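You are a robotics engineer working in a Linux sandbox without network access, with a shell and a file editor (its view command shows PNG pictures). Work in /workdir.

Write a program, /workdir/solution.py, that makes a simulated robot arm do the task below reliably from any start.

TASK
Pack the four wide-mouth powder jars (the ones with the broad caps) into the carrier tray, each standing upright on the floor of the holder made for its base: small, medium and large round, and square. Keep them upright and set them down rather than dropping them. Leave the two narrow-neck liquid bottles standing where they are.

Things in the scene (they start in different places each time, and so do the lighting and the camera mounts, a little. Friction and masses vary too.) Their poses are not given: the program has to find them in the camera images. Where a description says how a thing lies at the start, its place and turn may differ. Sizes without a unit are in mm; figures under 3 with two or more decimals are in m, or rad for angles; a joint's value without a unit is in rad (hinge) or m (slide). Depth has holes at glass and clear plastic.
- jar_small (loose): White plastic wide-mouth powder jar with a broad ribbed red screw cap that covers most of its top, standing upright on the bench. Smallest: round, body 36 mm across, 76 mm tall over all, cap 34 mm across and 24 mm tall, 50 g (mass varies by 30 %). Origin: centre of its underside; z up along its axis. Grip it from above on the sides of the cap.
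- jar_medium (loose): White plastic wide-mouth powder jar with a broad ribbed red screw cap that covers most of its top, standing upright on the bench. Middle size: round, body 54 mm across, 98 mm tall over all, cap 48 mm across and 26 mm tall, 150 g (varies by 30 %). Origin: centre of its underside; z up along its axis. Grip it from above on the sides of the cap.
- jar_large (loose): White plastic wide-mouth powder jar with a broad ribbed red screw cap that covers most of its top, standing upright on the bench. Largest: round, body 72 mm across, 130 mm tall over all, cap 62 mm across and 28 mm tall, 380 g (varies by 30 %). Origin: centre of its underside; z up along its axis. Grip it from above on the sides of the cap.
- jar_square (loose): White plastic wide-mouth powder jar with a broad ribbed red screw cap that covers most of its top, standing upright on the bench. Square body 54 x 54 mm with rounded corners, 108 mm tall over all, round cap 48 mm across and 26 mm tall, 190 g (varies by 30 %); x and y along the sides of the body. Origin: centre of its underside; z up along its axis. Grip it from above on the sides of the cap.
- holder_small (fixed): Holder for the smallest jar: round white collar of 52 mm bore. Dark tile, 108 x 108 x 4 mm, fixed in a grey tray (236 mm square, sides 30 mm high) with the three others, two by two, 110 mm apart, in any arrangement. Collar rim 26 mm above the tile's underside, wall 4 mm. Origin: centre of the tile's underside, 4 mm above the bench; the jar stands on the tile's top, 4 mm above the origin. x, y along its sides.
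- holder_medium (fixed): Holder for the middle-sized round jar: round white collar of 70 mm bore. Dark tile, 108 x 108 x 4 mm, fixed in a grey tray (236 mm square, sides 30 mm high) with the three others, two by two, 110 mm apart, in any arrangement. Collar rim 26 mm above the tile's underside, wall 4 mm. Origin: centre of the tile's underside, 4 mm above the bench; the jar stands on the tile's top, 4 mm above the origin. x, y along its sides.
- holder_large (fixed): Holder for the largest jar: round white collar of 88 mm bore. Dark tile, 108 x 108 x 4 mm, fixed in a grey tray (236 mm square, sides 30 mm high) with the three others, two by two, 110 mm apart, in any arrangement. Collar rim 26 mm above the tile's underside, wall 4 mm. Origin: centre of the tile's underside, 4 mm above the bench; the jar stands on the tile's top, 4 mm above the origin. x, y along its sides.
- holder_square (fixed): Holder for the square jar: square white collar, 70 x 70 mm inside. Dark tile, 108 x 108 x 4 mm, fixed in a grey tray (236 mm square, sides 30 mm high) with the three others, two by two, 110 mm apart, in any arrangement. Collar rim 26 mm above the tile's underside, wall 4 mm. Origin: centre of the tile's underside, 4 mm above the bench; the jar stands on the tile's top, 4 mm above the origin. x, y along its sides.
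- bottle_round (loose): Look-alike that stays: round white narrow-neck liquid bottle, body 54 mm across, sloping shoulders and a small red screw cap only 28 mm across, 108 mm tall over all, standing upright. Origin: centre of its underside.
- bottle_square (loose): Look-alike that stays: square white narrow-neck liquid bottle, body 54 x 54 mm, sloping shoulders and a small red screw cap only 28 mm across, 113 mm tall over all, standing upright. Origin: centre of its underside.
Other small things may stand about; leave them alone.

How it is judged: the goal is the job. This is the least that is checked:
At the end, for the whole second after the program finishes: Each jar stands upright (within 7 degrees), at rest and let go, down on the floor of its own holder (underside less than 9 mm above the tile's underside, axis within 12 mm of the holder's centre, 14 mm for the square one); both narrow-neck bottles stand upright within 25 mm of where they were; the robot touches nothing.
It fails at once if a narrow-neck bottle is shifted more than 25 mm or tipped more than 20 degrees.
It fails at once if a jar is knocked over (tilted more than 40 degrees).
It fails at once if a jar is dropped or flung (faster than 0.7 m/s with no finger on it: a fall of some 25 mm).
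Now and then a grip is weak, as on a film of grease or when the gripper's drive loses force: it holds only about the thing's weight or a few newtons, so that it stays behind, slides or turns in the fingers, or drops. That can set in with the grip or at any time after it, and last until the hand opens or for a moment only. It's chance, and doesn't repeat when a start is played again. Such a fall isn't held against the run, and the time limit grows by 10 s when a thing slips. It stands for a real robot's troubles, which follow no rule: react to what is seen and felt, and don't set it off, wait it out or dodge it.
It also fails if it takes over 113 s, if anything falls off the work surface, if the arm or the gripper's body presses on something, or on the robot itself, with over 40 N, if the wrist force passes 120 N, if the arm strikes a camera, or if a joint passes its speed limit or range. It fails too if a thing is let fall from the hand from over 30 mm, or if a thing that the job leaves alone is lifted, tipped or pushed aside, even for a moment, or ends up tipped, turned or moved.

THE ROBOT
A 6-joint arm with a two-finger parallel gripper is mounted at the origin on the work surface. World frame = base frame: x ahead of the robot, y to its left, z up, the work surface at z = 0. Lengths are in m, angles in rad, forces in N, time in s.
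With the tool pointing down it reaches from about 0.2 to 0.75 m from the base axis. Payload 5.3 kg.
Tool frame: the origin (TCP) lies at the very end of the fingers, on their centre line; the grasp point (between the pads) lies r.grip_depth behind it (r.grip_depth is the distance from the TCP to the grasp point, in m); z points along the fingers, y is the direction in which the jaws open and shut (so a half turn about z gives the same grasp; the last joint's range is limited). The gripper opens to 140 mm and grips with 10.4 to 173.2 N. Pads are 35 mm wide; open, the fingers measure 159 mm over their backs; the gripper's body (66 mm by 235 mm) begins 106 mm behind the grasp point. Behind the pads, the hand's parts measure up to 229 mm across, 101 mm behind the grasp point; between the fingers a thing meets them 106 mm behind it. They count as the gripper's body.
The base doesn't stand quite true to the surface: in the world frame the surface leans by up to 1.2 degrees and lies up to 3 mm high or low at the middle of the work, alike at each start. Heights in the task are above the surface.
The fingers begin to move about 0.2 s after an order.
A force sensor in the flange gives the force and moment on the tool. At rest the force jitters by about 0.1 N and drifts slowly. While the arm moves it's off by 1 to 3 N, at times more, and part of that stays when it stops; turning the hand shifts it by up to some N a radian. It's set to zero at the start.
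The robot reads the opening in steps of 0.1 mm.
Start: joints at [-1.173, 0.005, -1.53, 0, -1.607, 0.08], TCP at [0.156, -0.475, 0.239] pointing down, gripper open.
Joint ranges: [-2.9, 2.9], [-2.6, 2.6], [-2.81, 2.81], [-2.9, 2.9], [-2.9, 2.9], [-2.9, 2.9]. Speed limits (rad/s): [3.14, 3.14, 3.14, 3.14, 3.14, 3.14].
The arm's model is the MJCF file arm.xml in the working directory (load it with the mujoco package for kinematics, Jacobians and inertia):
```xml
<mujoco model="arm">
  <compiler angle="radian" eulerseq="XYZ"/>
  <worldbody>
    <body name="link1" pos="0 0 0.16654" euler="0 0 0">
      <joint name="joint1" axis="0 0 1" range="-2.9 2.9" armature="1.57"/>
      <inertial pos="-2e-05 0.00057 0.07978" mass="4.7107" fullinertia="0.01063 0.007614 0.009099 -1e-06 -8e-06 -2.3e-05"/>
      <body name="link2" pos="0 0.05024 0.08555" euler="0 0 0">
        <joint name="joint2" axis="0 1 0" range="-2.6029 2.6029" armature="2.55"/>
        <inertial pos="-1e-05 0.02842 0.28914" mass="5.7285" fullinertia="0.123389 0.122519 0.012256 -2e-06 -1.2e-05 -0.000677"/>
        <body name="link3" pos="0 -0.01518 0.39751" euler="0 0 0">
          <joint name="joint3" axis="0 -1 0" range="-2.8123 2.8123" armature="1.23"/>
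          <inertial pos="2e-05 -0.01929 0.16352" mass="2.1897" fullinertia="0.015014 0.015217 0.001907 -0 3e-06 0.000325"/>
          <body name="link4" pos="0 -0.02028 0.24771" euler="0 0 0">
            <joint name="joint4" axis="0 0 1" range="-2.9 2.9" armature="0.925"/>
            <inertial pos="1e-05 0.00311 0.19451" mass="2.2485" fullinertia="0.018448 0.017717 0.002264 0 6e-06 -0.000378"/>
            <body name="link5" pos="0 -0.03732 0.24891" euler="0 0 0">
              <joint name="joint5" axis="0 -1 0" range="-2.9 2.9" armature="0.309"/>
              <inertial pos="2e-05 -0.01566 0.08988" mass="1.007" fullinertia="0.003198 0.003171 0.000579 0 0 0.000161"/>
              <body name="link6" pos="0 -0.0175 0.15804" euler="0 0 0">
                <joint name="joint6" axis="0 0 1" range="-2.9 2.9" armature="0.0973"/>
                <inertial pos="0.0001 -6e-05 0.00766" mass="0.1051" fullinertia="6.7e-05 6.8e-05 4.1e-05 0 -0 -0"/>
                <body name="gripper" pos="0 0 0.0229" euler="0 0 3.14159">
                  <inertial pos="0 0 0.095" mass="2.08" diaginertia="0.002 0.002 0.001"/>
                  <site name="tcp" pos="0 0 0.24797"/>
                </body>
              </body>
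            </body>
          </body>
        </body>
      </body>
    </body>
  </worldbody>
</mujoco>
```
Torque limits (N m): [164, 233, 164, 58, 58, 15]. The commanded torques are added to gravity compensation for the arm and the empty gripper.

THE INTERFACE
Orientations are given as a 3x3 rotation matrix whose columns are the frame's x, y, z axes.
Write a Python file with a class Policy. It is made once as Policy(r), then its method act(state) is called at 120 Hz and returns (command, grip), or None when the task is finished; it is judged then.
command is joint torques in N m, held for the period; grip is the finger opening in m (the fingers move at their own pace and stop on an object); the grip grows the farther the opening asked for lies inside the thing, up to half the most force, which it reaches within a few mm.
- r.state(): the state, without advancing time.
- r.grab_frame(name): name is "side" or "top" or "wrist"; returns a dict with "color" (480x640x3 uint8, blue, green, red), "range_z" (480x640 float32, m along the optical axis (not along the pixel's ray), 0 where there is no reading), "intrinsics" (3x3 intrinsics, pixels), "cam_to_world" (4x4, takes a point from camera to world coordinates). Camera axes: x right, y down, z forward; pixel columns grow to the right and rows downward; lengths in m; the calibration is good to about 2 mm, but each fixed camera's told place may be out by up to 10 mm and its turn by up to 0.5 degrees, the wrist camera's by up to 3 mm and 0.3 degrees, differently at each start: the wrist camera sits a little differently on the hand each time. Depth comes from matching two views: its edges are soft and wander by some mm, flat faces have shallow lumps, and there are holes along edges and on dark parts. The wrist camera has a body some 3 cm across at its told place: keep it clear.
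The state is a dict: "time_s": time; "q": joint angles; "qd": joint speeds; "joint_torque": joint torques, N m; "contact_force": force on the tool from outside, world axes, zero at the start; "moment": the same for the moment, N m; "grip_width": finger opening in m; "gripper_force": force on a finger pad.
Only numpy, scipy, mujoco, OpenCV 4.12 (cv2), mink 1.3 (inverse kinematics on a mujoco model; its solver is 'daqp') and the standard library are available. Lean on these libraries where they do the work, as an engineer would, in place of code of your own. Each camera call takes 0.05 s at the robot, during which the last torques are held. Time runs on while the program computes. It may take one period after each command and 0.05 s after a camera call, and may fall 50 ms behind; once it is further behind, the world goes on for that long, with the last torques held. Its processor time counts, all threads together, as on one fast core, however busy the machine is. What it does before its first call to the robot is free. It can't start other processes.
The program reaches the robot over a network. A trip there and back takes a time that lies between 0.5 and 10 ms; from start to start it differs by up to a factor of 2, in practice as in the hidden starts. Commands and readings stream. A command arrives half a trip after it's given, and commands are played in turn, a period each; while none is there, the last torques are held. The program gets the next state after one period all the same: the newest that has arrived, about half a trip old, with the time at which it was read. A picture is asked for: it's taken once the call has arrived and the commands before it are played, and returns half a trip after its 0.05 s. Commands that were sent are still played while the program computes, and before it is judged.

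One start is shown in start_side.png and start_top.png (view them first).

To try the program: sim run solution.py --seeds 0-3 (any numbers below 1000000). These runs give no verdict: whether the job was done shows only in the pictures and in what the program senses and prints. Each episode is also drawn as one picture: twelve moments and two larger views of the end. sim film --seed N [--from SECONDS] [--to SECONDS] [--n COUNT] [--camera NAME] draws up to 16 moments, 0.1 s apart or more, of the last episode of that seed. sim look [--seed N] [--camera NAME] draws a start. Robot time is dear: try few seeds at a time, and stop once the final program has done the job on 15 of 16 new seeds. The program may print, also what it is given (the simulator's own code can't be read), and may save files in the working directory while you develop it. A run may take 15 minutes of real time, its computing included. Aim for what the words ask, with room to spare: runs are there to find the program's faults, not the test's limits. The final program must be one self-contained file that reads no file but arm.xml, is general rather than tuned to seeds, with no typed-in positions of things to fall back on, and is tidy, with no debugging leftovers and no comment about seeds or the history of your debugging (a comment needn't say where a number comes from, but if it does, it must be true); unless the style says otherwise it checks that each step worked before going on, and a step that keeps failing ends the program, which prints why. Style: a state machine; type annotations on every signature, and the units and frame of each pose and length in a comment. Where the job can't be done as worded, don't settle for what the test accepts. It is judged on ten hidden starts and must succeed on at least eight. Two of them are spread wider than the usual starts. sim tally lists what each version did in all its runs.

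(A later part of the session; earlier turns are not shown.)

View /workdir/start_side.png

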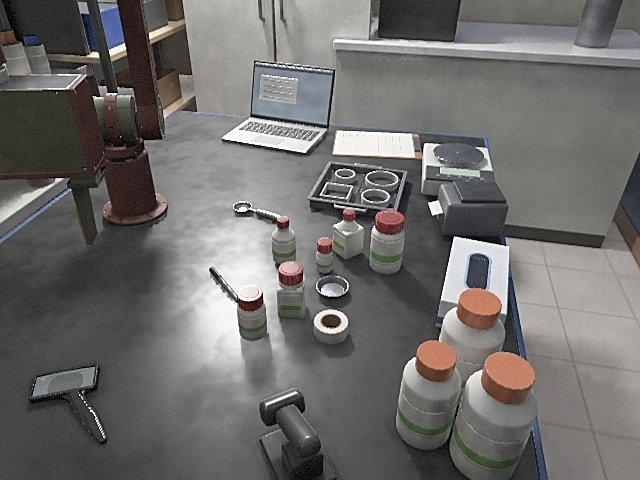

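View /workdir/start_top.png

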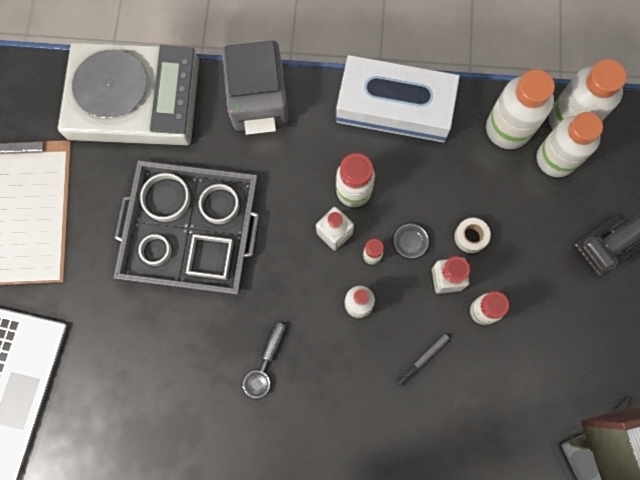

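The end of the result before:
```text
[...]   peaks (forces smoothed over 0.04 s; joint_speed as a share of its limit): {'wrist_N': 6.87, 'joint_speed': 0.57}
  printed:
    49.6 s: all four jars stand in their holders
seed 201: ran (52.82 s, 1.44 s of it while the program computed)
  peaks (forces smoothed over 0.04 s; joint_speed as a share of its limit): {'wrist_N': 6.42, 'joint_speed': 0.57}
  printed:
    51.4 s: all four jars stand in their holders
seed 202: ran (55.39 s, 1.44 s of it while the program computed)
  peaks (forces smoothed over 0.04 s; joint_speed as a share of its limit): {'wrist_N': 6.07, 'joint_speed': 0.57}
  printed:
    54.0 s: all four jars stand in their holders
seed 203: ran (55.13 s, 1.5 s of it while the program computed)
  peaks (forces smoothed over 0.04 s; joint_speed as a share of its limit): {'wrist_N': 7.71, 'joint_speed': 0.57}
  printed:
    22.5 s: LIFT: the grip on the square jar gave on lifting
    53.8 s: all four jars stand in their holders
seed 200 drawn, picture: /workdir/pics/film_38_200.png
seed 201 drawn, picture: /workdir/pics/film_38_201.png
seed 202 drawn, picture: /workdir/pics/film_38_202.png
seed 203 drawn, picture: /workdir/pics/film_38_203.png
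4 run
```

```bash
cd /workdir; cat > dev/cmp.py <<'E'
import sys,subprocess,glob,cv2,numpy as np,os
rows=[]
for s in sys.argv[1:]:
    p=subprocess.run(['sim','look','--seed',s,'--camera','top'],capture_output=True,text=True).stdout.split()[-1]
    a=cv2.resize(cv2.imread(p),(600,450),interpolation=cv2.INTER_AREA);f=cv2.imread(max(glob.glob(f'pics/film_*_{s}.png'),key=os.path.getmtime))[675:]
    b=f[:,600:];g=lambda x:cv2.cvtColor(x,cv2.COLOR_BGR2GRAY)
    o=np.dstack([g(b),g(b),g(a)]);cv2.putText(o,s,(5,440),0,.8,(255,255,255),2);rows.append(np.hstack([f,o]))
cv2.imwrite('m.png',np.vstack(rows))
E
python dev/cmp.py 200 201 202 203; sim run solution.py --seeds 204-207
```

View /workdir/m.png

```text
seed 204: ran (53.86 s, 1.28 s of it while the program computed)
  peaks (forces smoothed over 0.04 s; joint_speed as a share of its limit): {'wrist_N': 5.6, 'joint_speed': 0.57}
  printed:
    52.5 s: all four jars stand in their holders
seed 205: ran (57.45 s, 1.34 s of it while the program computed)
  peaks (forces smoothed over 0.04 s; joint_speed as a share of its limit): {'wrist_N': 7.68, 'joint_speed': 0.57}
  printed:
    23.8 s: LIFT: the grip on the square jar gave on lifting
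    56.1 s: all four jars stand in their holders
seed 206: ran (54.29 s, 1.4 s of it while the program computed)
  peaks (forces smoothed over 0.04 s; joint_speed as a share of its limit): {'wrist_N': 5.77, 'joint_speed': 0.57}
  printed:
    52.9 s: all four jars stand in their holders
seed 207: ran (53.68 s, 1.28 s of it while the program computed)
  peaks (forces smoothed over 0.04 s; joint_speed as a share of its limit): {'wrist_N': 7.33, 'joint_speed': 0.57}
  printed:
    52.3 s: all four jars stand in their holders
seed 204 drawn, picture: /workdir/pics/film_42_204.png
seed 205 drawn, picture: /workdir/pics/film_42_205.png
seed 206 drawn, picture: /workdir/pics/film_42_206.png
seed 207 drawn, picture: /workdir/pics/film_42_207.png
4 run
```

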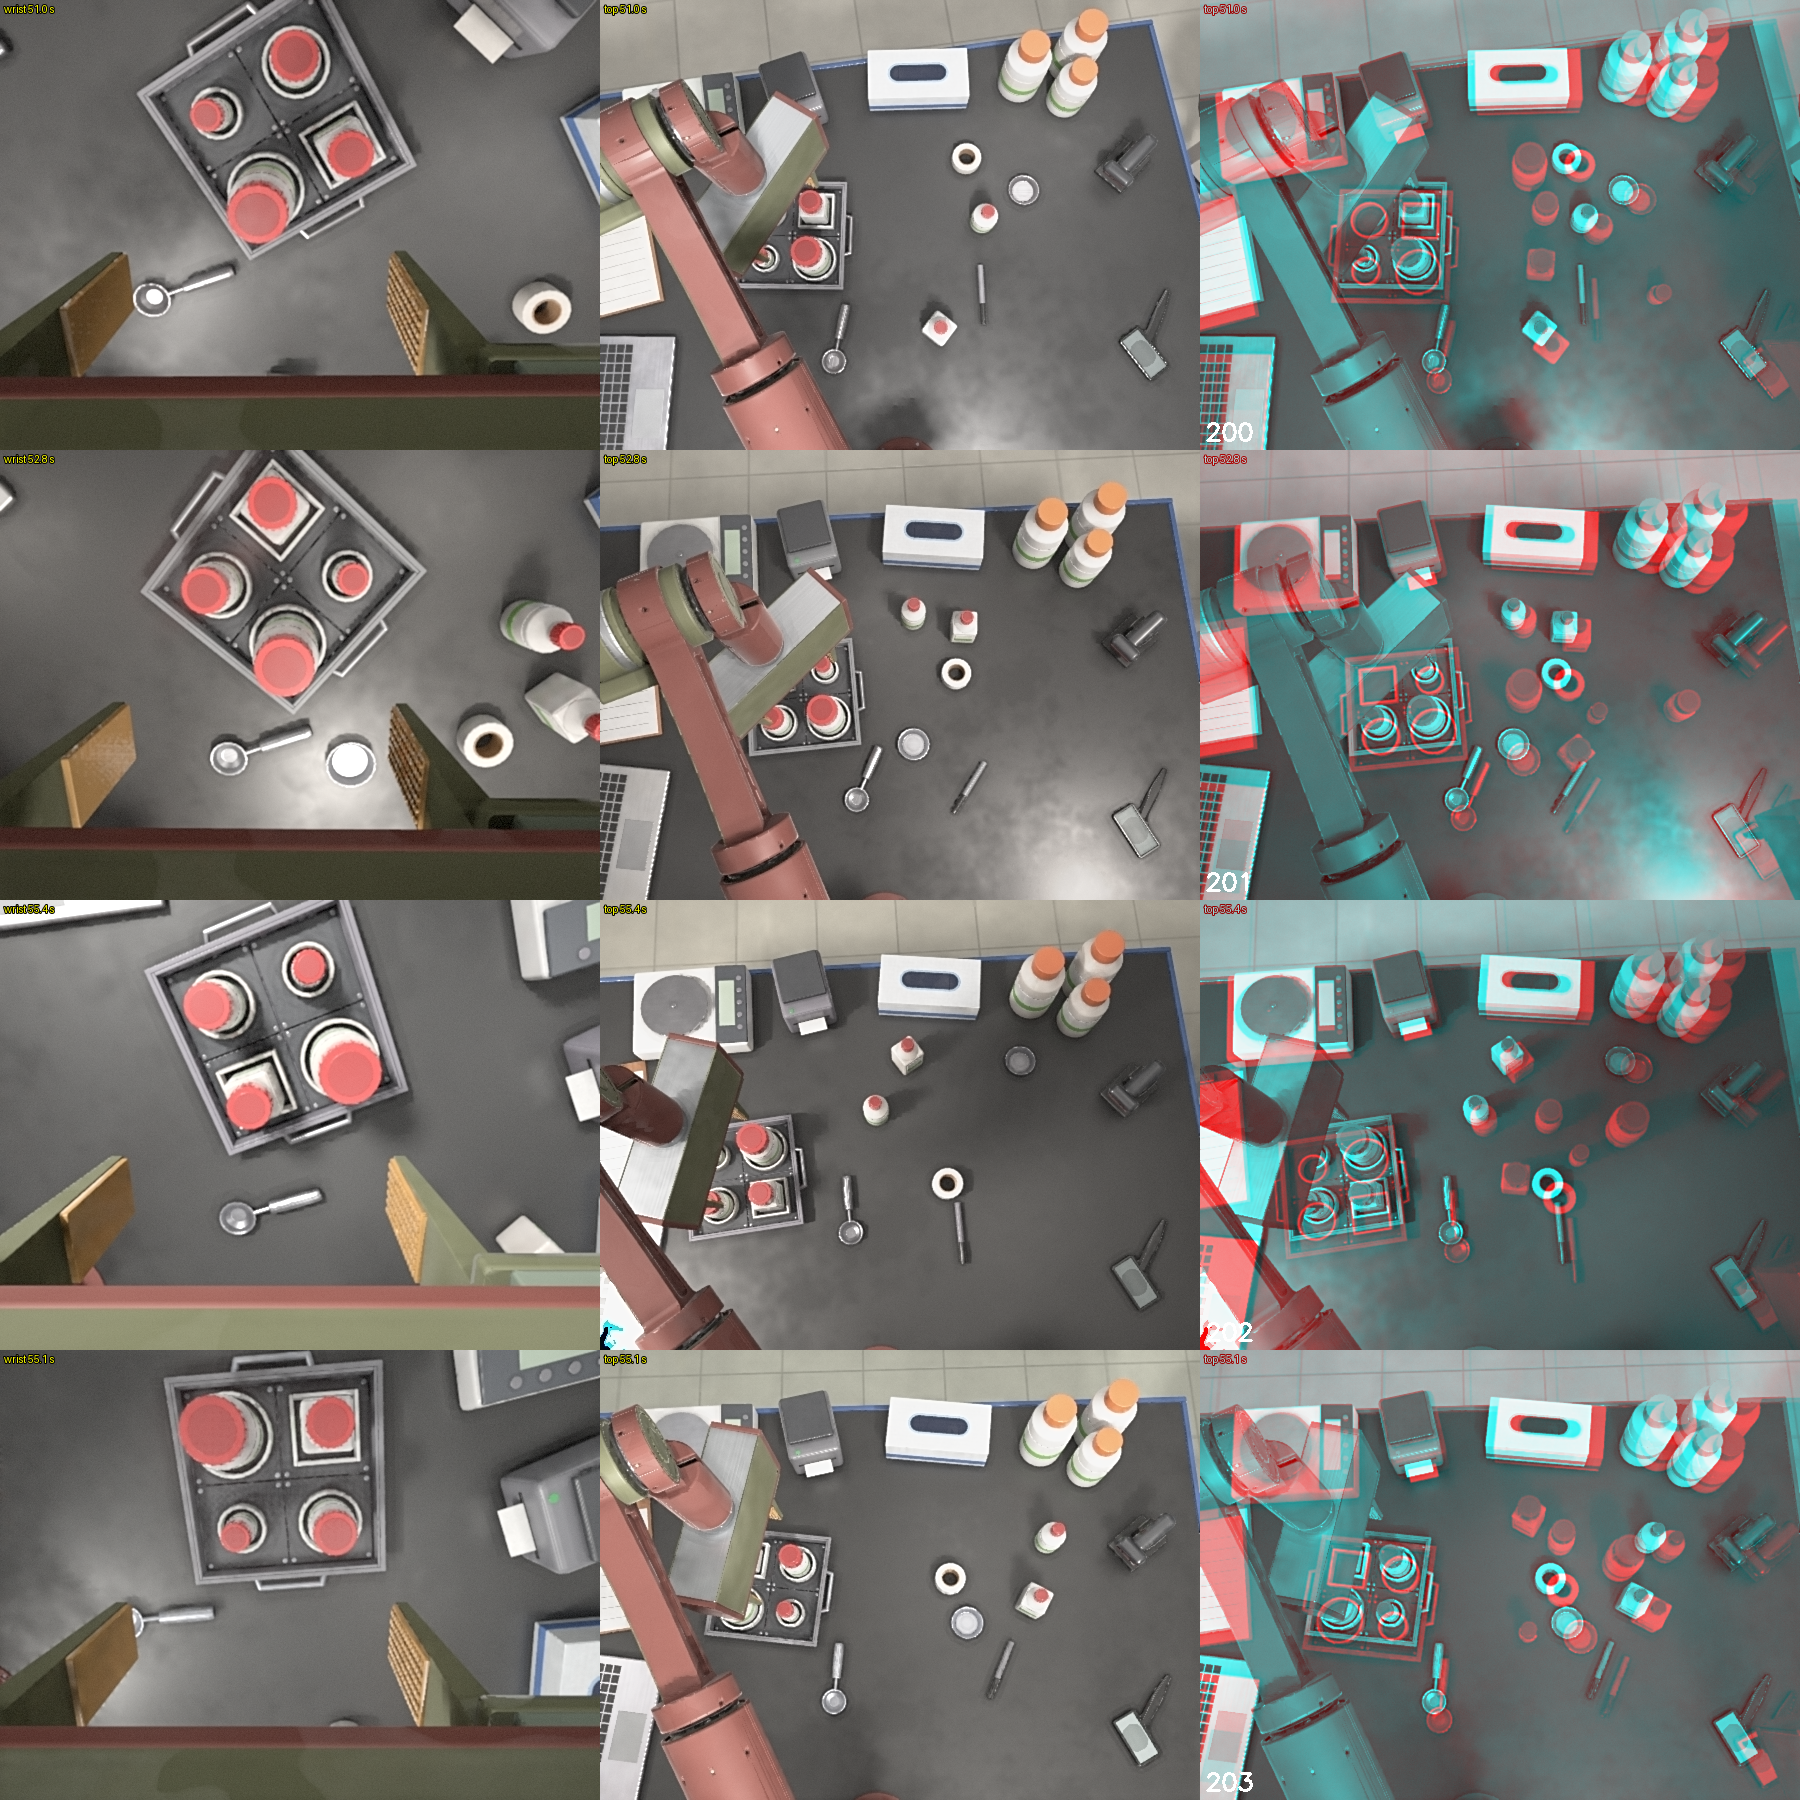

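```bash
cd /workdir; python - <<'E'
t=open('dev/cmp.py').read().replace("    o=np.dstack","""    sf=cv2.SIFT_create();k1,d1=sf.detectAndCompute(g(a),None);k2,d2=sf.detectAndCompute(g(b),None);m=[x for x,y in cv2.BFMatcher().knnMatch(d1,d2,k=2) if x.distance<.75*y.distance]
    M,_=cv2.estimateAffinePartial2D(np.float32([k1[x.queryIdx].pt for x in m]),np.float32([k2[x.trainIdx].pt for x in m]),ransacReprojThreshold=1);a=cv2.warpAffine(a,M,(600,450))
    o=np.dstack""").replace("np.hstack([f,o])","np.hstack([f[:,100:480],o[:,100:]])").replace("(5,440)","(105,440)").replace("np.vstack(rows)","np.vstack([np.hstack(rows[i:i+2]) for i in range(0,len(rows),2)])");open('dev/cmp.py','w').write(t)
E
python dev/cmp.py 200 201 202 203 204 205 206 207; a=$(sim film --seed 203 --from 21.5 --to 25.2 --n 8 --camera wrist | awk '{print $NF}'); b=$(sim film --seed 205 --from 22.8 --to 26.5 --n 8 --camera wrist| awk '{print $NF}'); python -c "
import cv2,numpy as np;cv2.imwrite('m2.png',np.vstack([cv2.imread('$a'),cv2.imread('$b')]))"
```

View /workdir/m.png

View /workdir/m2.png

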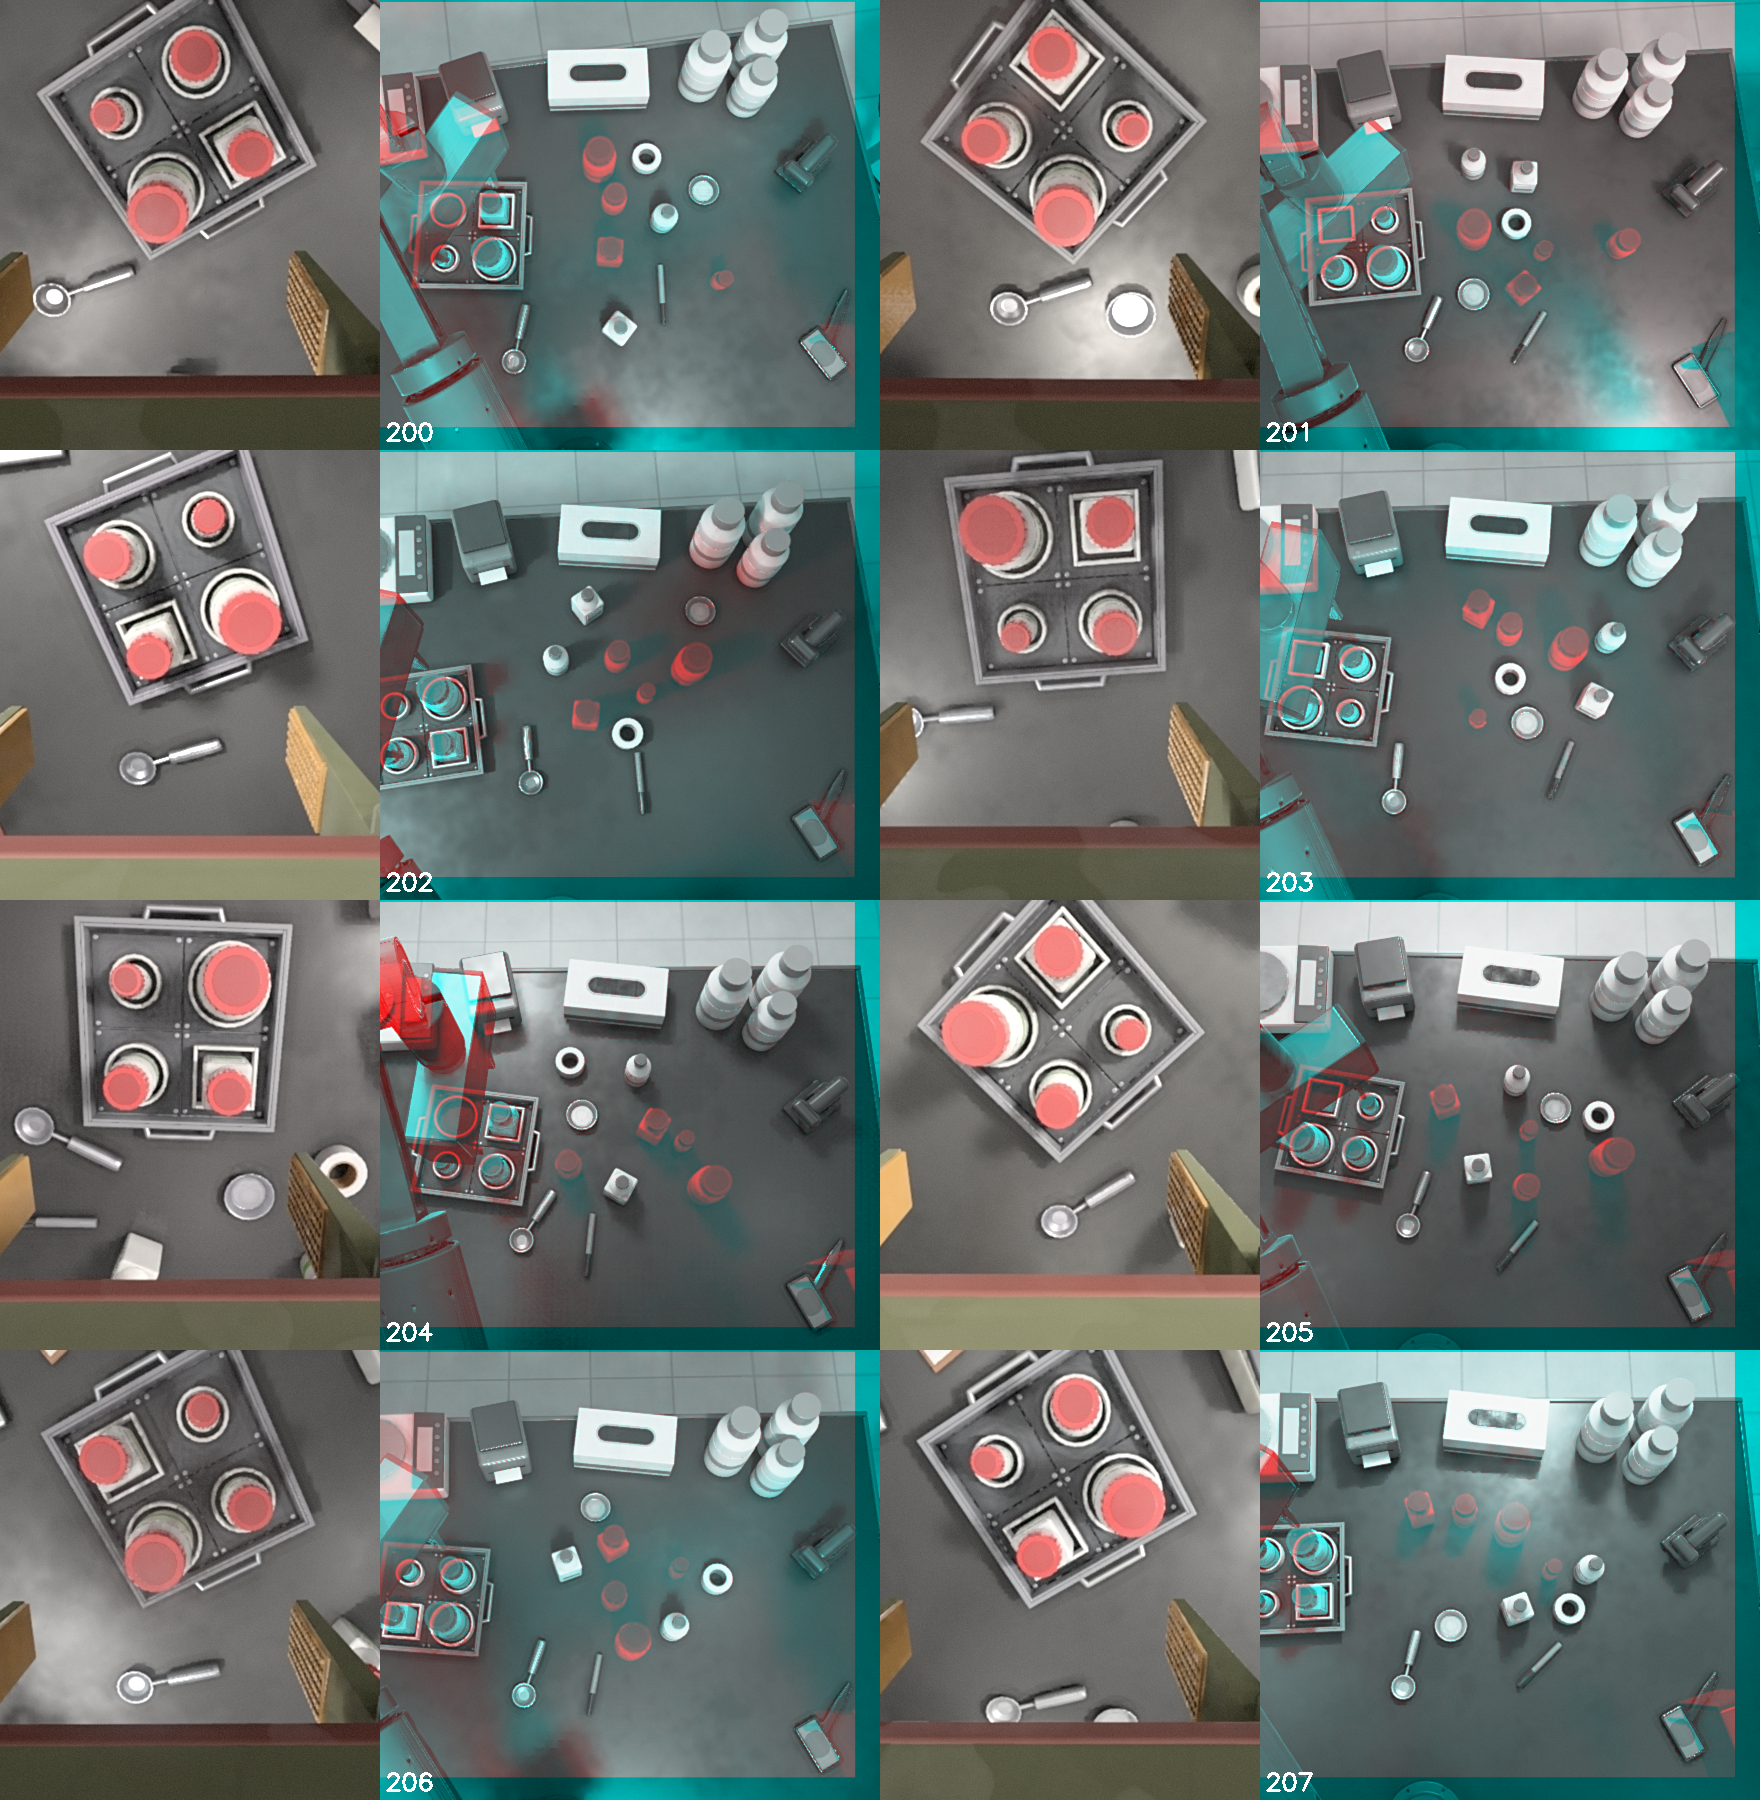

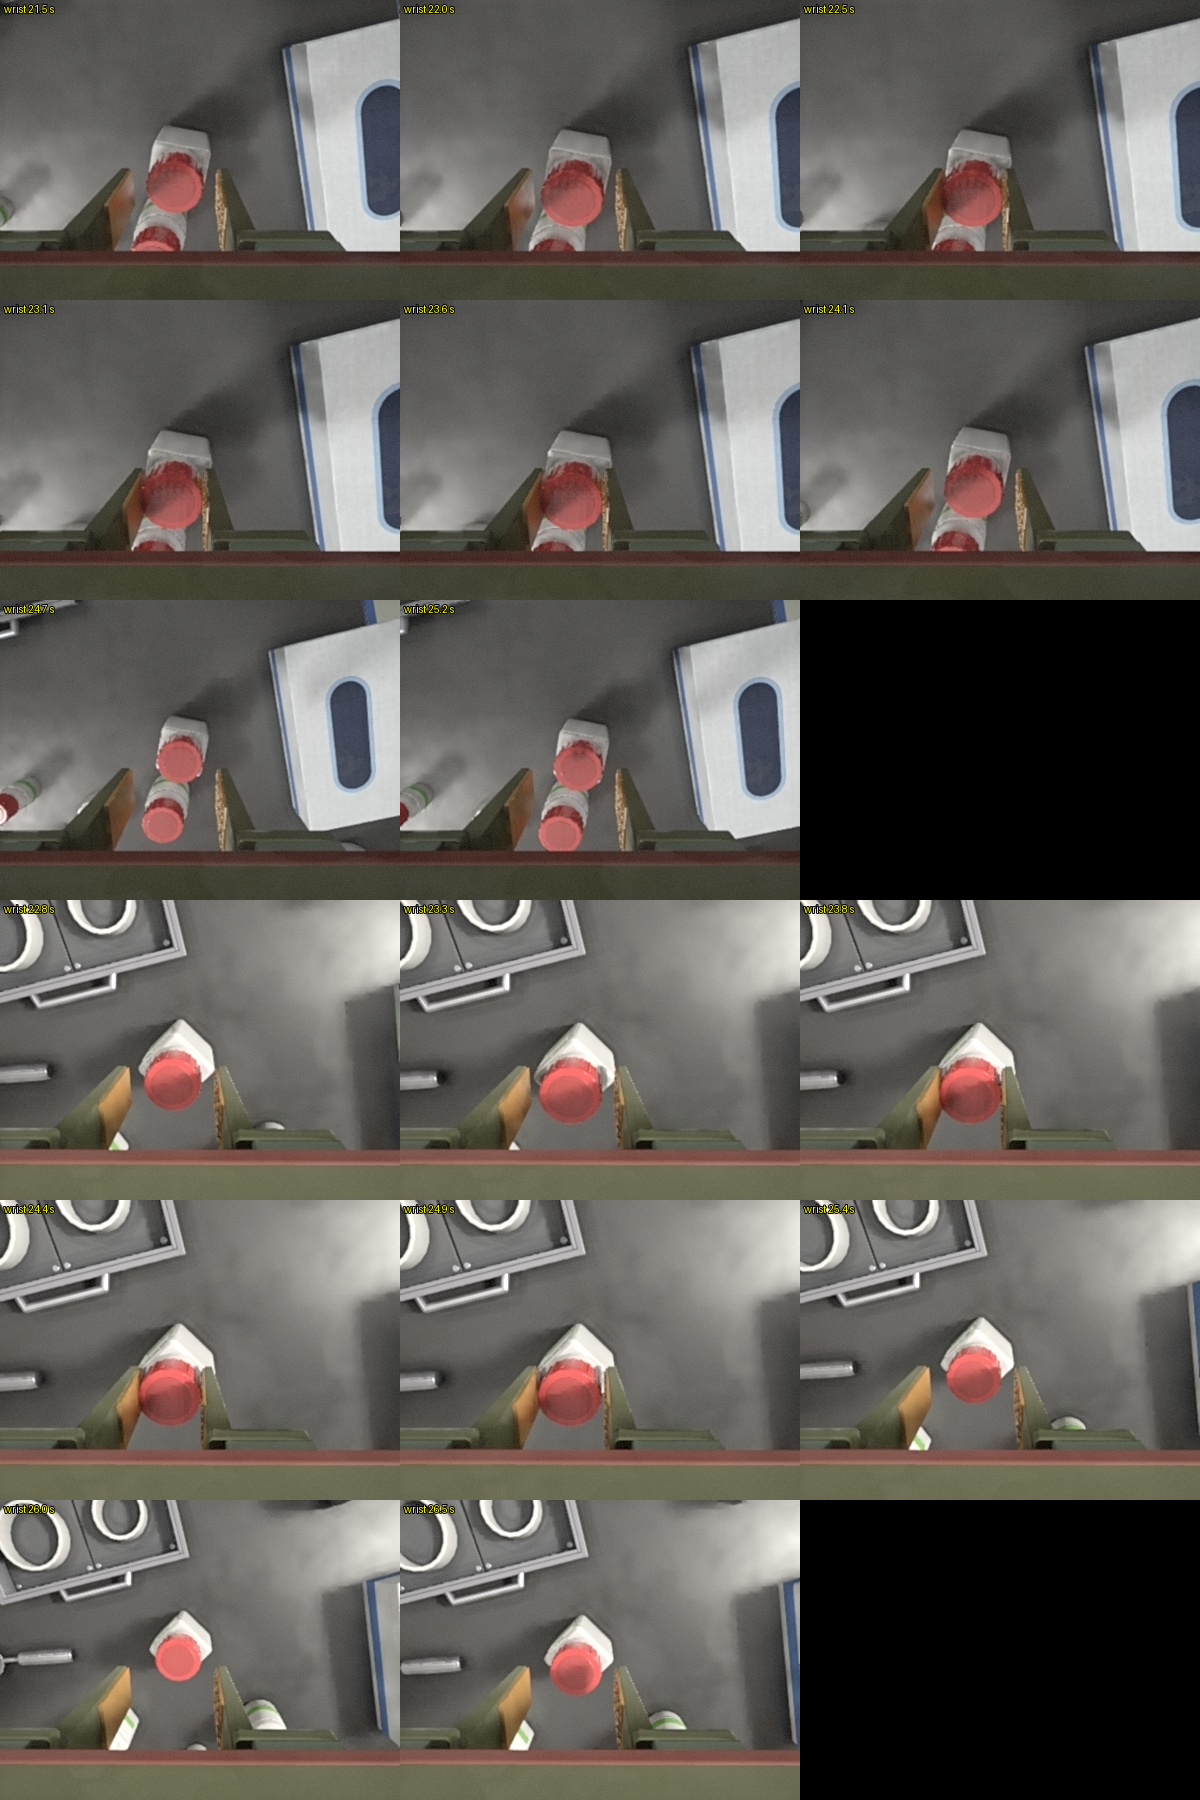

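```bash
cd /workdir; sim run solution.py --seeds 208-211 | grep -v drawn
```

```text
seed 208: ran (50.8 s, 1.38 s of it while the program computed)
  peaks (forces smoothed over 0.04 s; joint_speed as a share of its limit): {'wrist_N': 7.78, 'joint_speed': 0.57}
  printed:
    49.4 s: all four jars stand in their holders
seed 209: ran (55.68 s, 1.09 s of it while the program computed)
  peaks (forces smoothed over 0.04 s; joint_speed as a share of its limit): {'wrist_N': 5.65, 'joint_speed': 0.57}
  printed:
    22.4 s: LIFT: the grip on the medium jar gave on lifting
    54.3 s: all four jars stand in their holders
seed 210: ran (62.78 s, 1.39 s of it while the program computed)
  peaks (forces smoothed over 0.04 s; joint_speed as a share of its limit): {'wrist_N': 7.39, 'joint_speed': 0.57}
  printed:
    12.5 s: CARRY: the grip on the square jar gave on the way
    33.3 s: LOWER: the small jar slid on lowering
    61.4 s: all four jars stand in their holders
seed 211: ran (48.9 s, 1.26 s of it while the program computed)
  peaks (forces smoothed over 0.04 s; joint_speed as a share of its limit): {'wrist_N': 6.34, 'joint_speed': 0.57}
  printed:
    47.5 s: all four jars stand in their holders
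4 run
```

```bash
cd /workdir; sim run solution.py --seeds 212-215 | grep -v drawn; python dev/cmp.py 208 209 210 211 212 213 214 215; a=$(sim film --seed 210 --from 12 --to 19 --n 9 --camera wrist | awk '{print $NF}'); b=$(sim film --seed 210 --from 32 --to 36 --n 9 --camera wrist| awk '{print $NF}'); python -c "
import cv2,numpy as np;cv2.imwrite('m2.png',np.vstack([cv2.imread('$a'),cv2.imread('$b')]))"
```

View /workdir/m.png

View /workdir/m2.png

```text
seed 212: ran (51.77 s, 1.27 s of it while the program computed)
  peaks (forces smoothed over 0.04 s; joint_speed as a share of its limit): {'wrist_N': 6.42, 'joint_speed': 0.57}
  printed:
    50.4 s: all four jars stand in their holders
seed 213: ran (53.52 s, 1.36 s of it while the program computed)
  peaks (forces smoothed over 0.04 s; joint_speed as a share of its limit): {'wrist_N': 7.53, 'joint_speed': 0.57}
  printed:
    52.1 s: all four jars stand in their holders
seed 214: ran (50.87 s, 1.21 s of it while the program computed)
  peaks (forces smoothed over 0.04 s; joint_speed as a share of its limit): {'wrist_N': 7.54, 'joint_speed': 0.57}
  printed:
    49.5 s: all four jars stand in their holders
seed 215: ran (48.48 s, 1.07 s of it while the program computed)
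  peaks (forces smoothed over 0.04 s; joint_speed as a share of its limit): {'wrist_N': 6.41, 'joint_speed': 0.57}
  printed:
    47.1 s: all four jars stand in their holders
4 run
```

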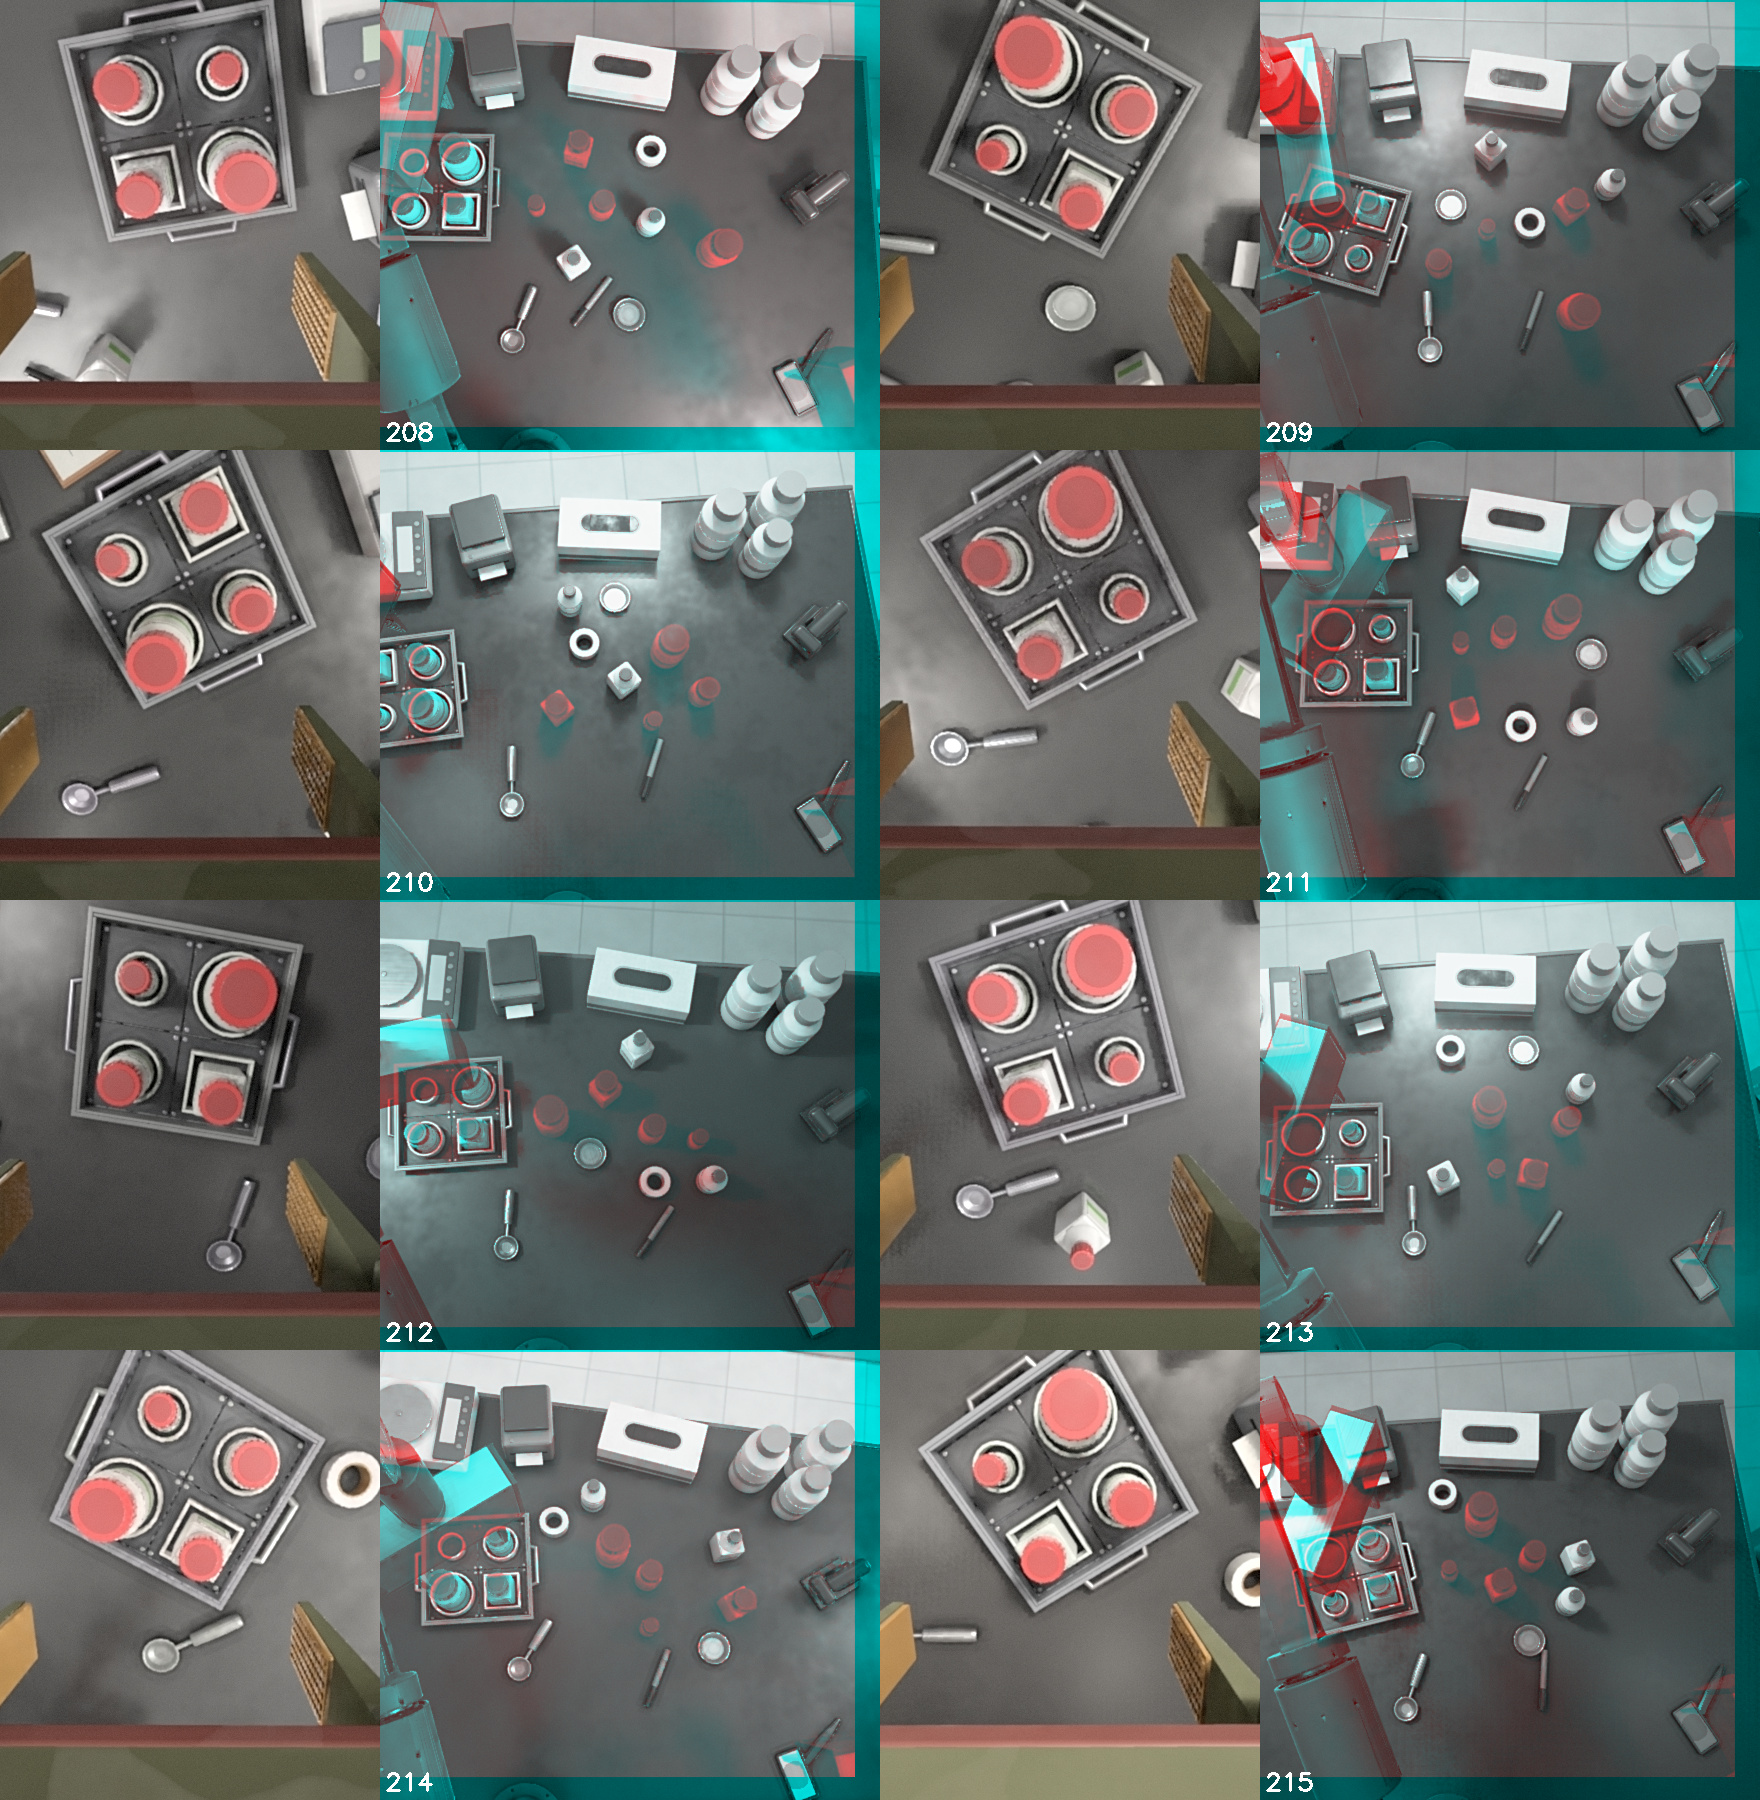

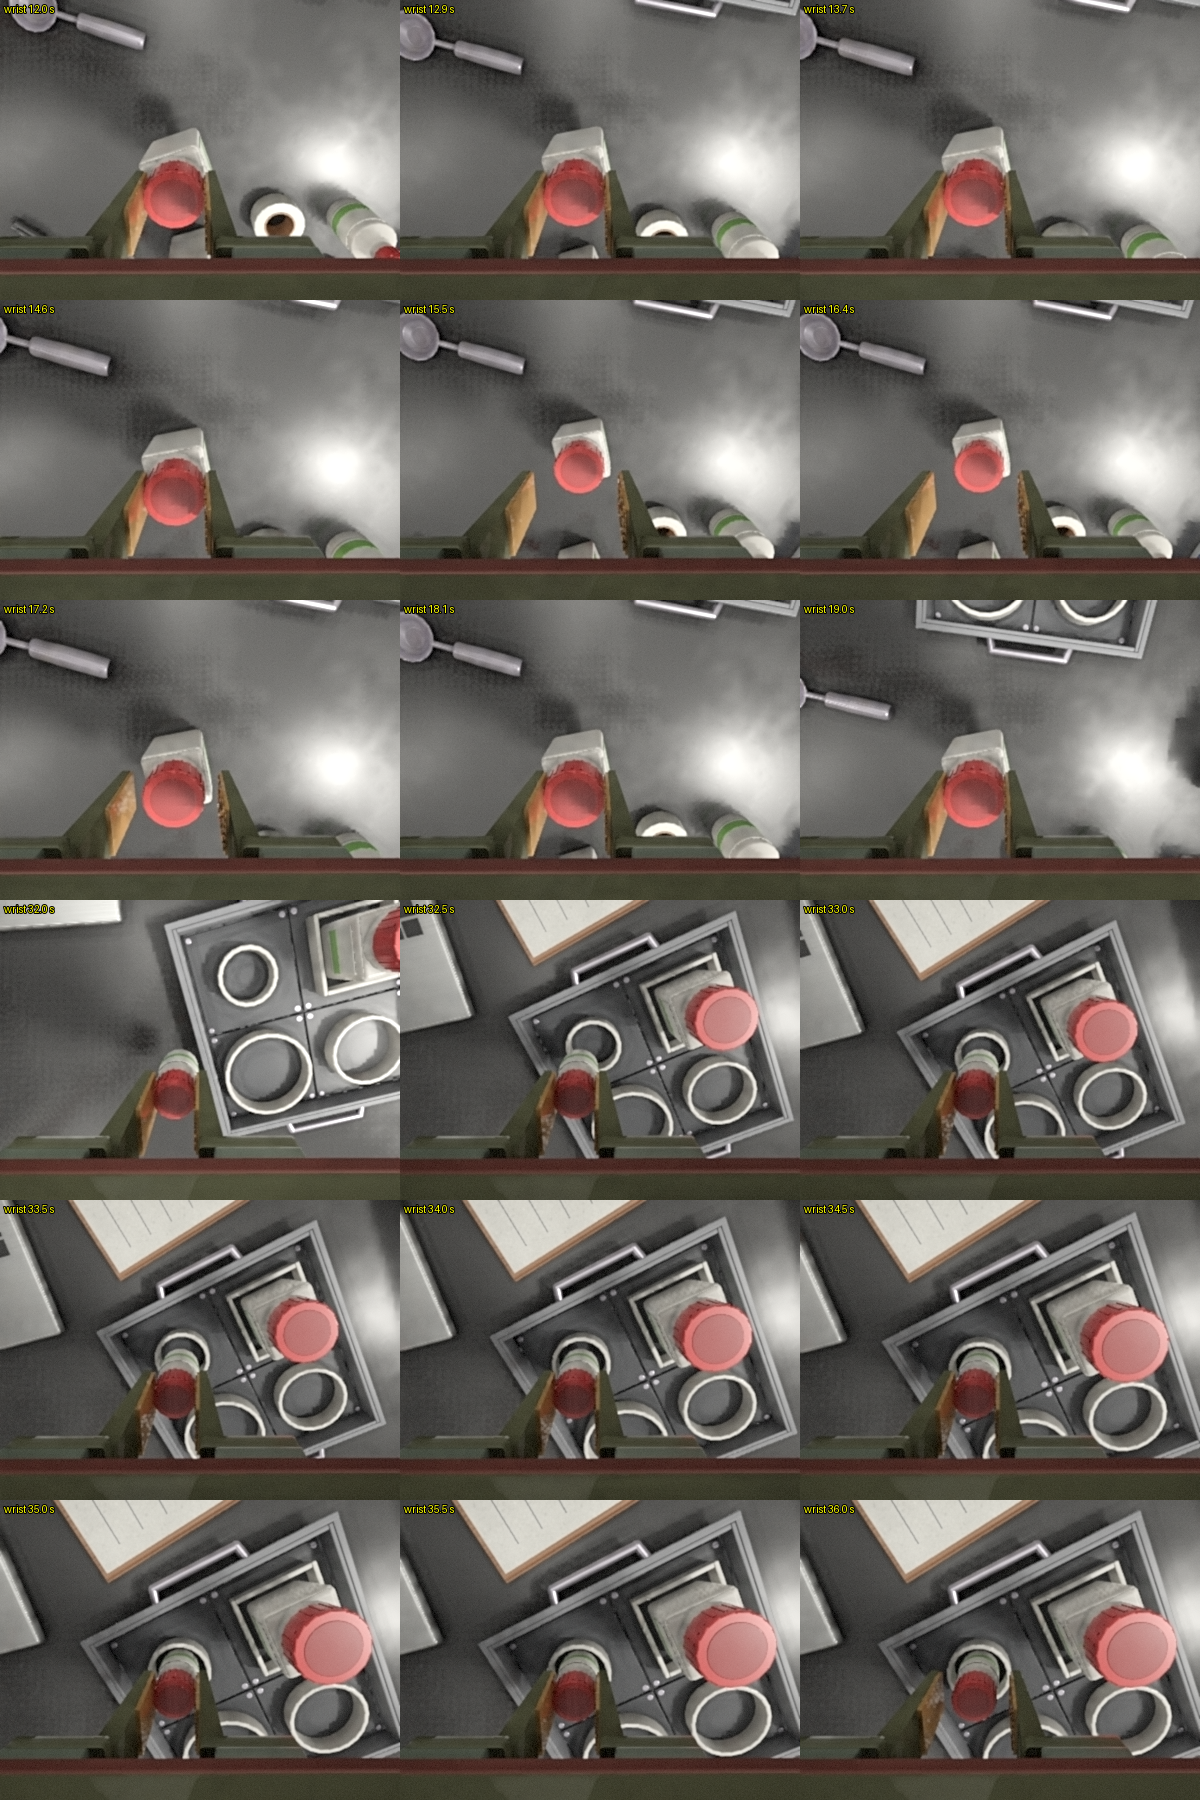

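```bash
cd /workdir; md5sum solution.py; python - <<'E'
import ast,re
s=open('solution.py').read();t=ast.parse(s)
print('unannotated',[f.name for f in ast.walk(t) if isinstance(f,ast.FunctionDef) and (f.returns is None or any(a.annotation is None and a.arg!='self' for a in f.args.args))])
print('longest',max(map(len,s.splitlines())),'files/seeds',re.findall(r'open\(|pickle|seed|debug|from_xml_path\(.*\)',s))
names=[n.name for n in ast.walk(t) if isinstance(n,(ast.FunctionDef,ast.ClassDef))]+re.findall(r'^([A-Z_]+) =',s,re.M)
print('used once',[n for n in names if len(re.findall(r'\b'+n+r'\b',s))<2])
E
sim tally | tail -20; cp $(sim film --seed 209 --from 21.6 --to 26 --n 9 --camera wrist | awk '{print $NF}') m.png; rm -f dev/*.pkl* dev/*.pk m2.png m3.png
```

View /workdir/m.png

```text
f354834119bdc1a996f22b71ac60df89  solution.py
unannotated []
longest 106 files/seeds ['from_xml_path("arm.xml")']
used once ['Policy', 'act']
version 1, dev/probe.py: 1 runs, on seeds 1; peak wrist force 3 N, highest fall 0 mm, largest shift of a thing to be left alone 0 mm
version 2, dev/rec.py: 1 runs, on seeds 1; peak wrist force 9 N, highest fall 7 mm, largest shift of a thing to be left alone 0 mm
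version 3, dev/rec.py: 2 runs, on seeds 1-2; peak wrist force 7 N, highest fall 0 mm, largest shift of a thing to be left alone 0 mm
version 4, dev/rec.py: 2 runs, on seeds 2-3; peak wrist force 22 N, highest fall 12 mm, largest shift of a thing to be left alone 35 mm
version 5, dev/rec.py: 4 runs, on seeds 3-6; peak wrist force 8 N, highest fall 0 mm, largest shift of a thing to be left alone 0 mm
version 6, dev/rec.py: 20 runs, on seeds 100-119; peak wrist force 1 N, highest fall 0 mm, largest shift of a thing to be left alone 0 mm
version 7, dev/sv2.py: 2 runs, on seeds 102,110; peak wrist force 0 N, highest fall 0 mm, largest shift of a thing to be left alone 0 mm
version 8, dev/rec.py: 1 runs, on seeds 110; peak wrist force 6 N, highest fall 37 mm, largest shift of a thing to be left alone 4 mm
version 9, dev/rec.py: 1 runs, on seeds 100; peak wrist force 18 N, highest fall 36 mm, largest shift of a thing to be left alone 0 mm
version 10, solution.py as it stands: 16 runs, on seeds 200-215; peak wrist force 8 N, highest fall 0 mm, largest shift of a thing to be left alone 0 mm
```

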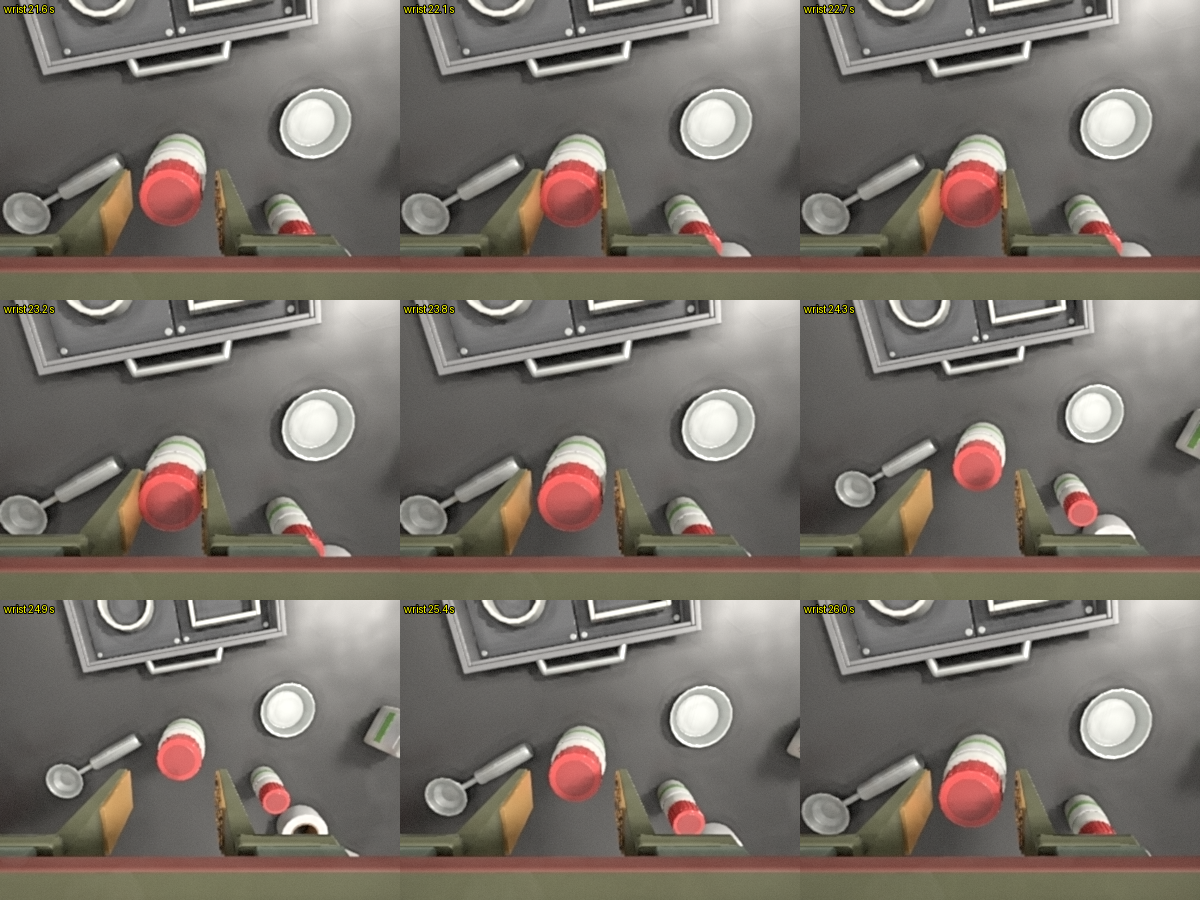

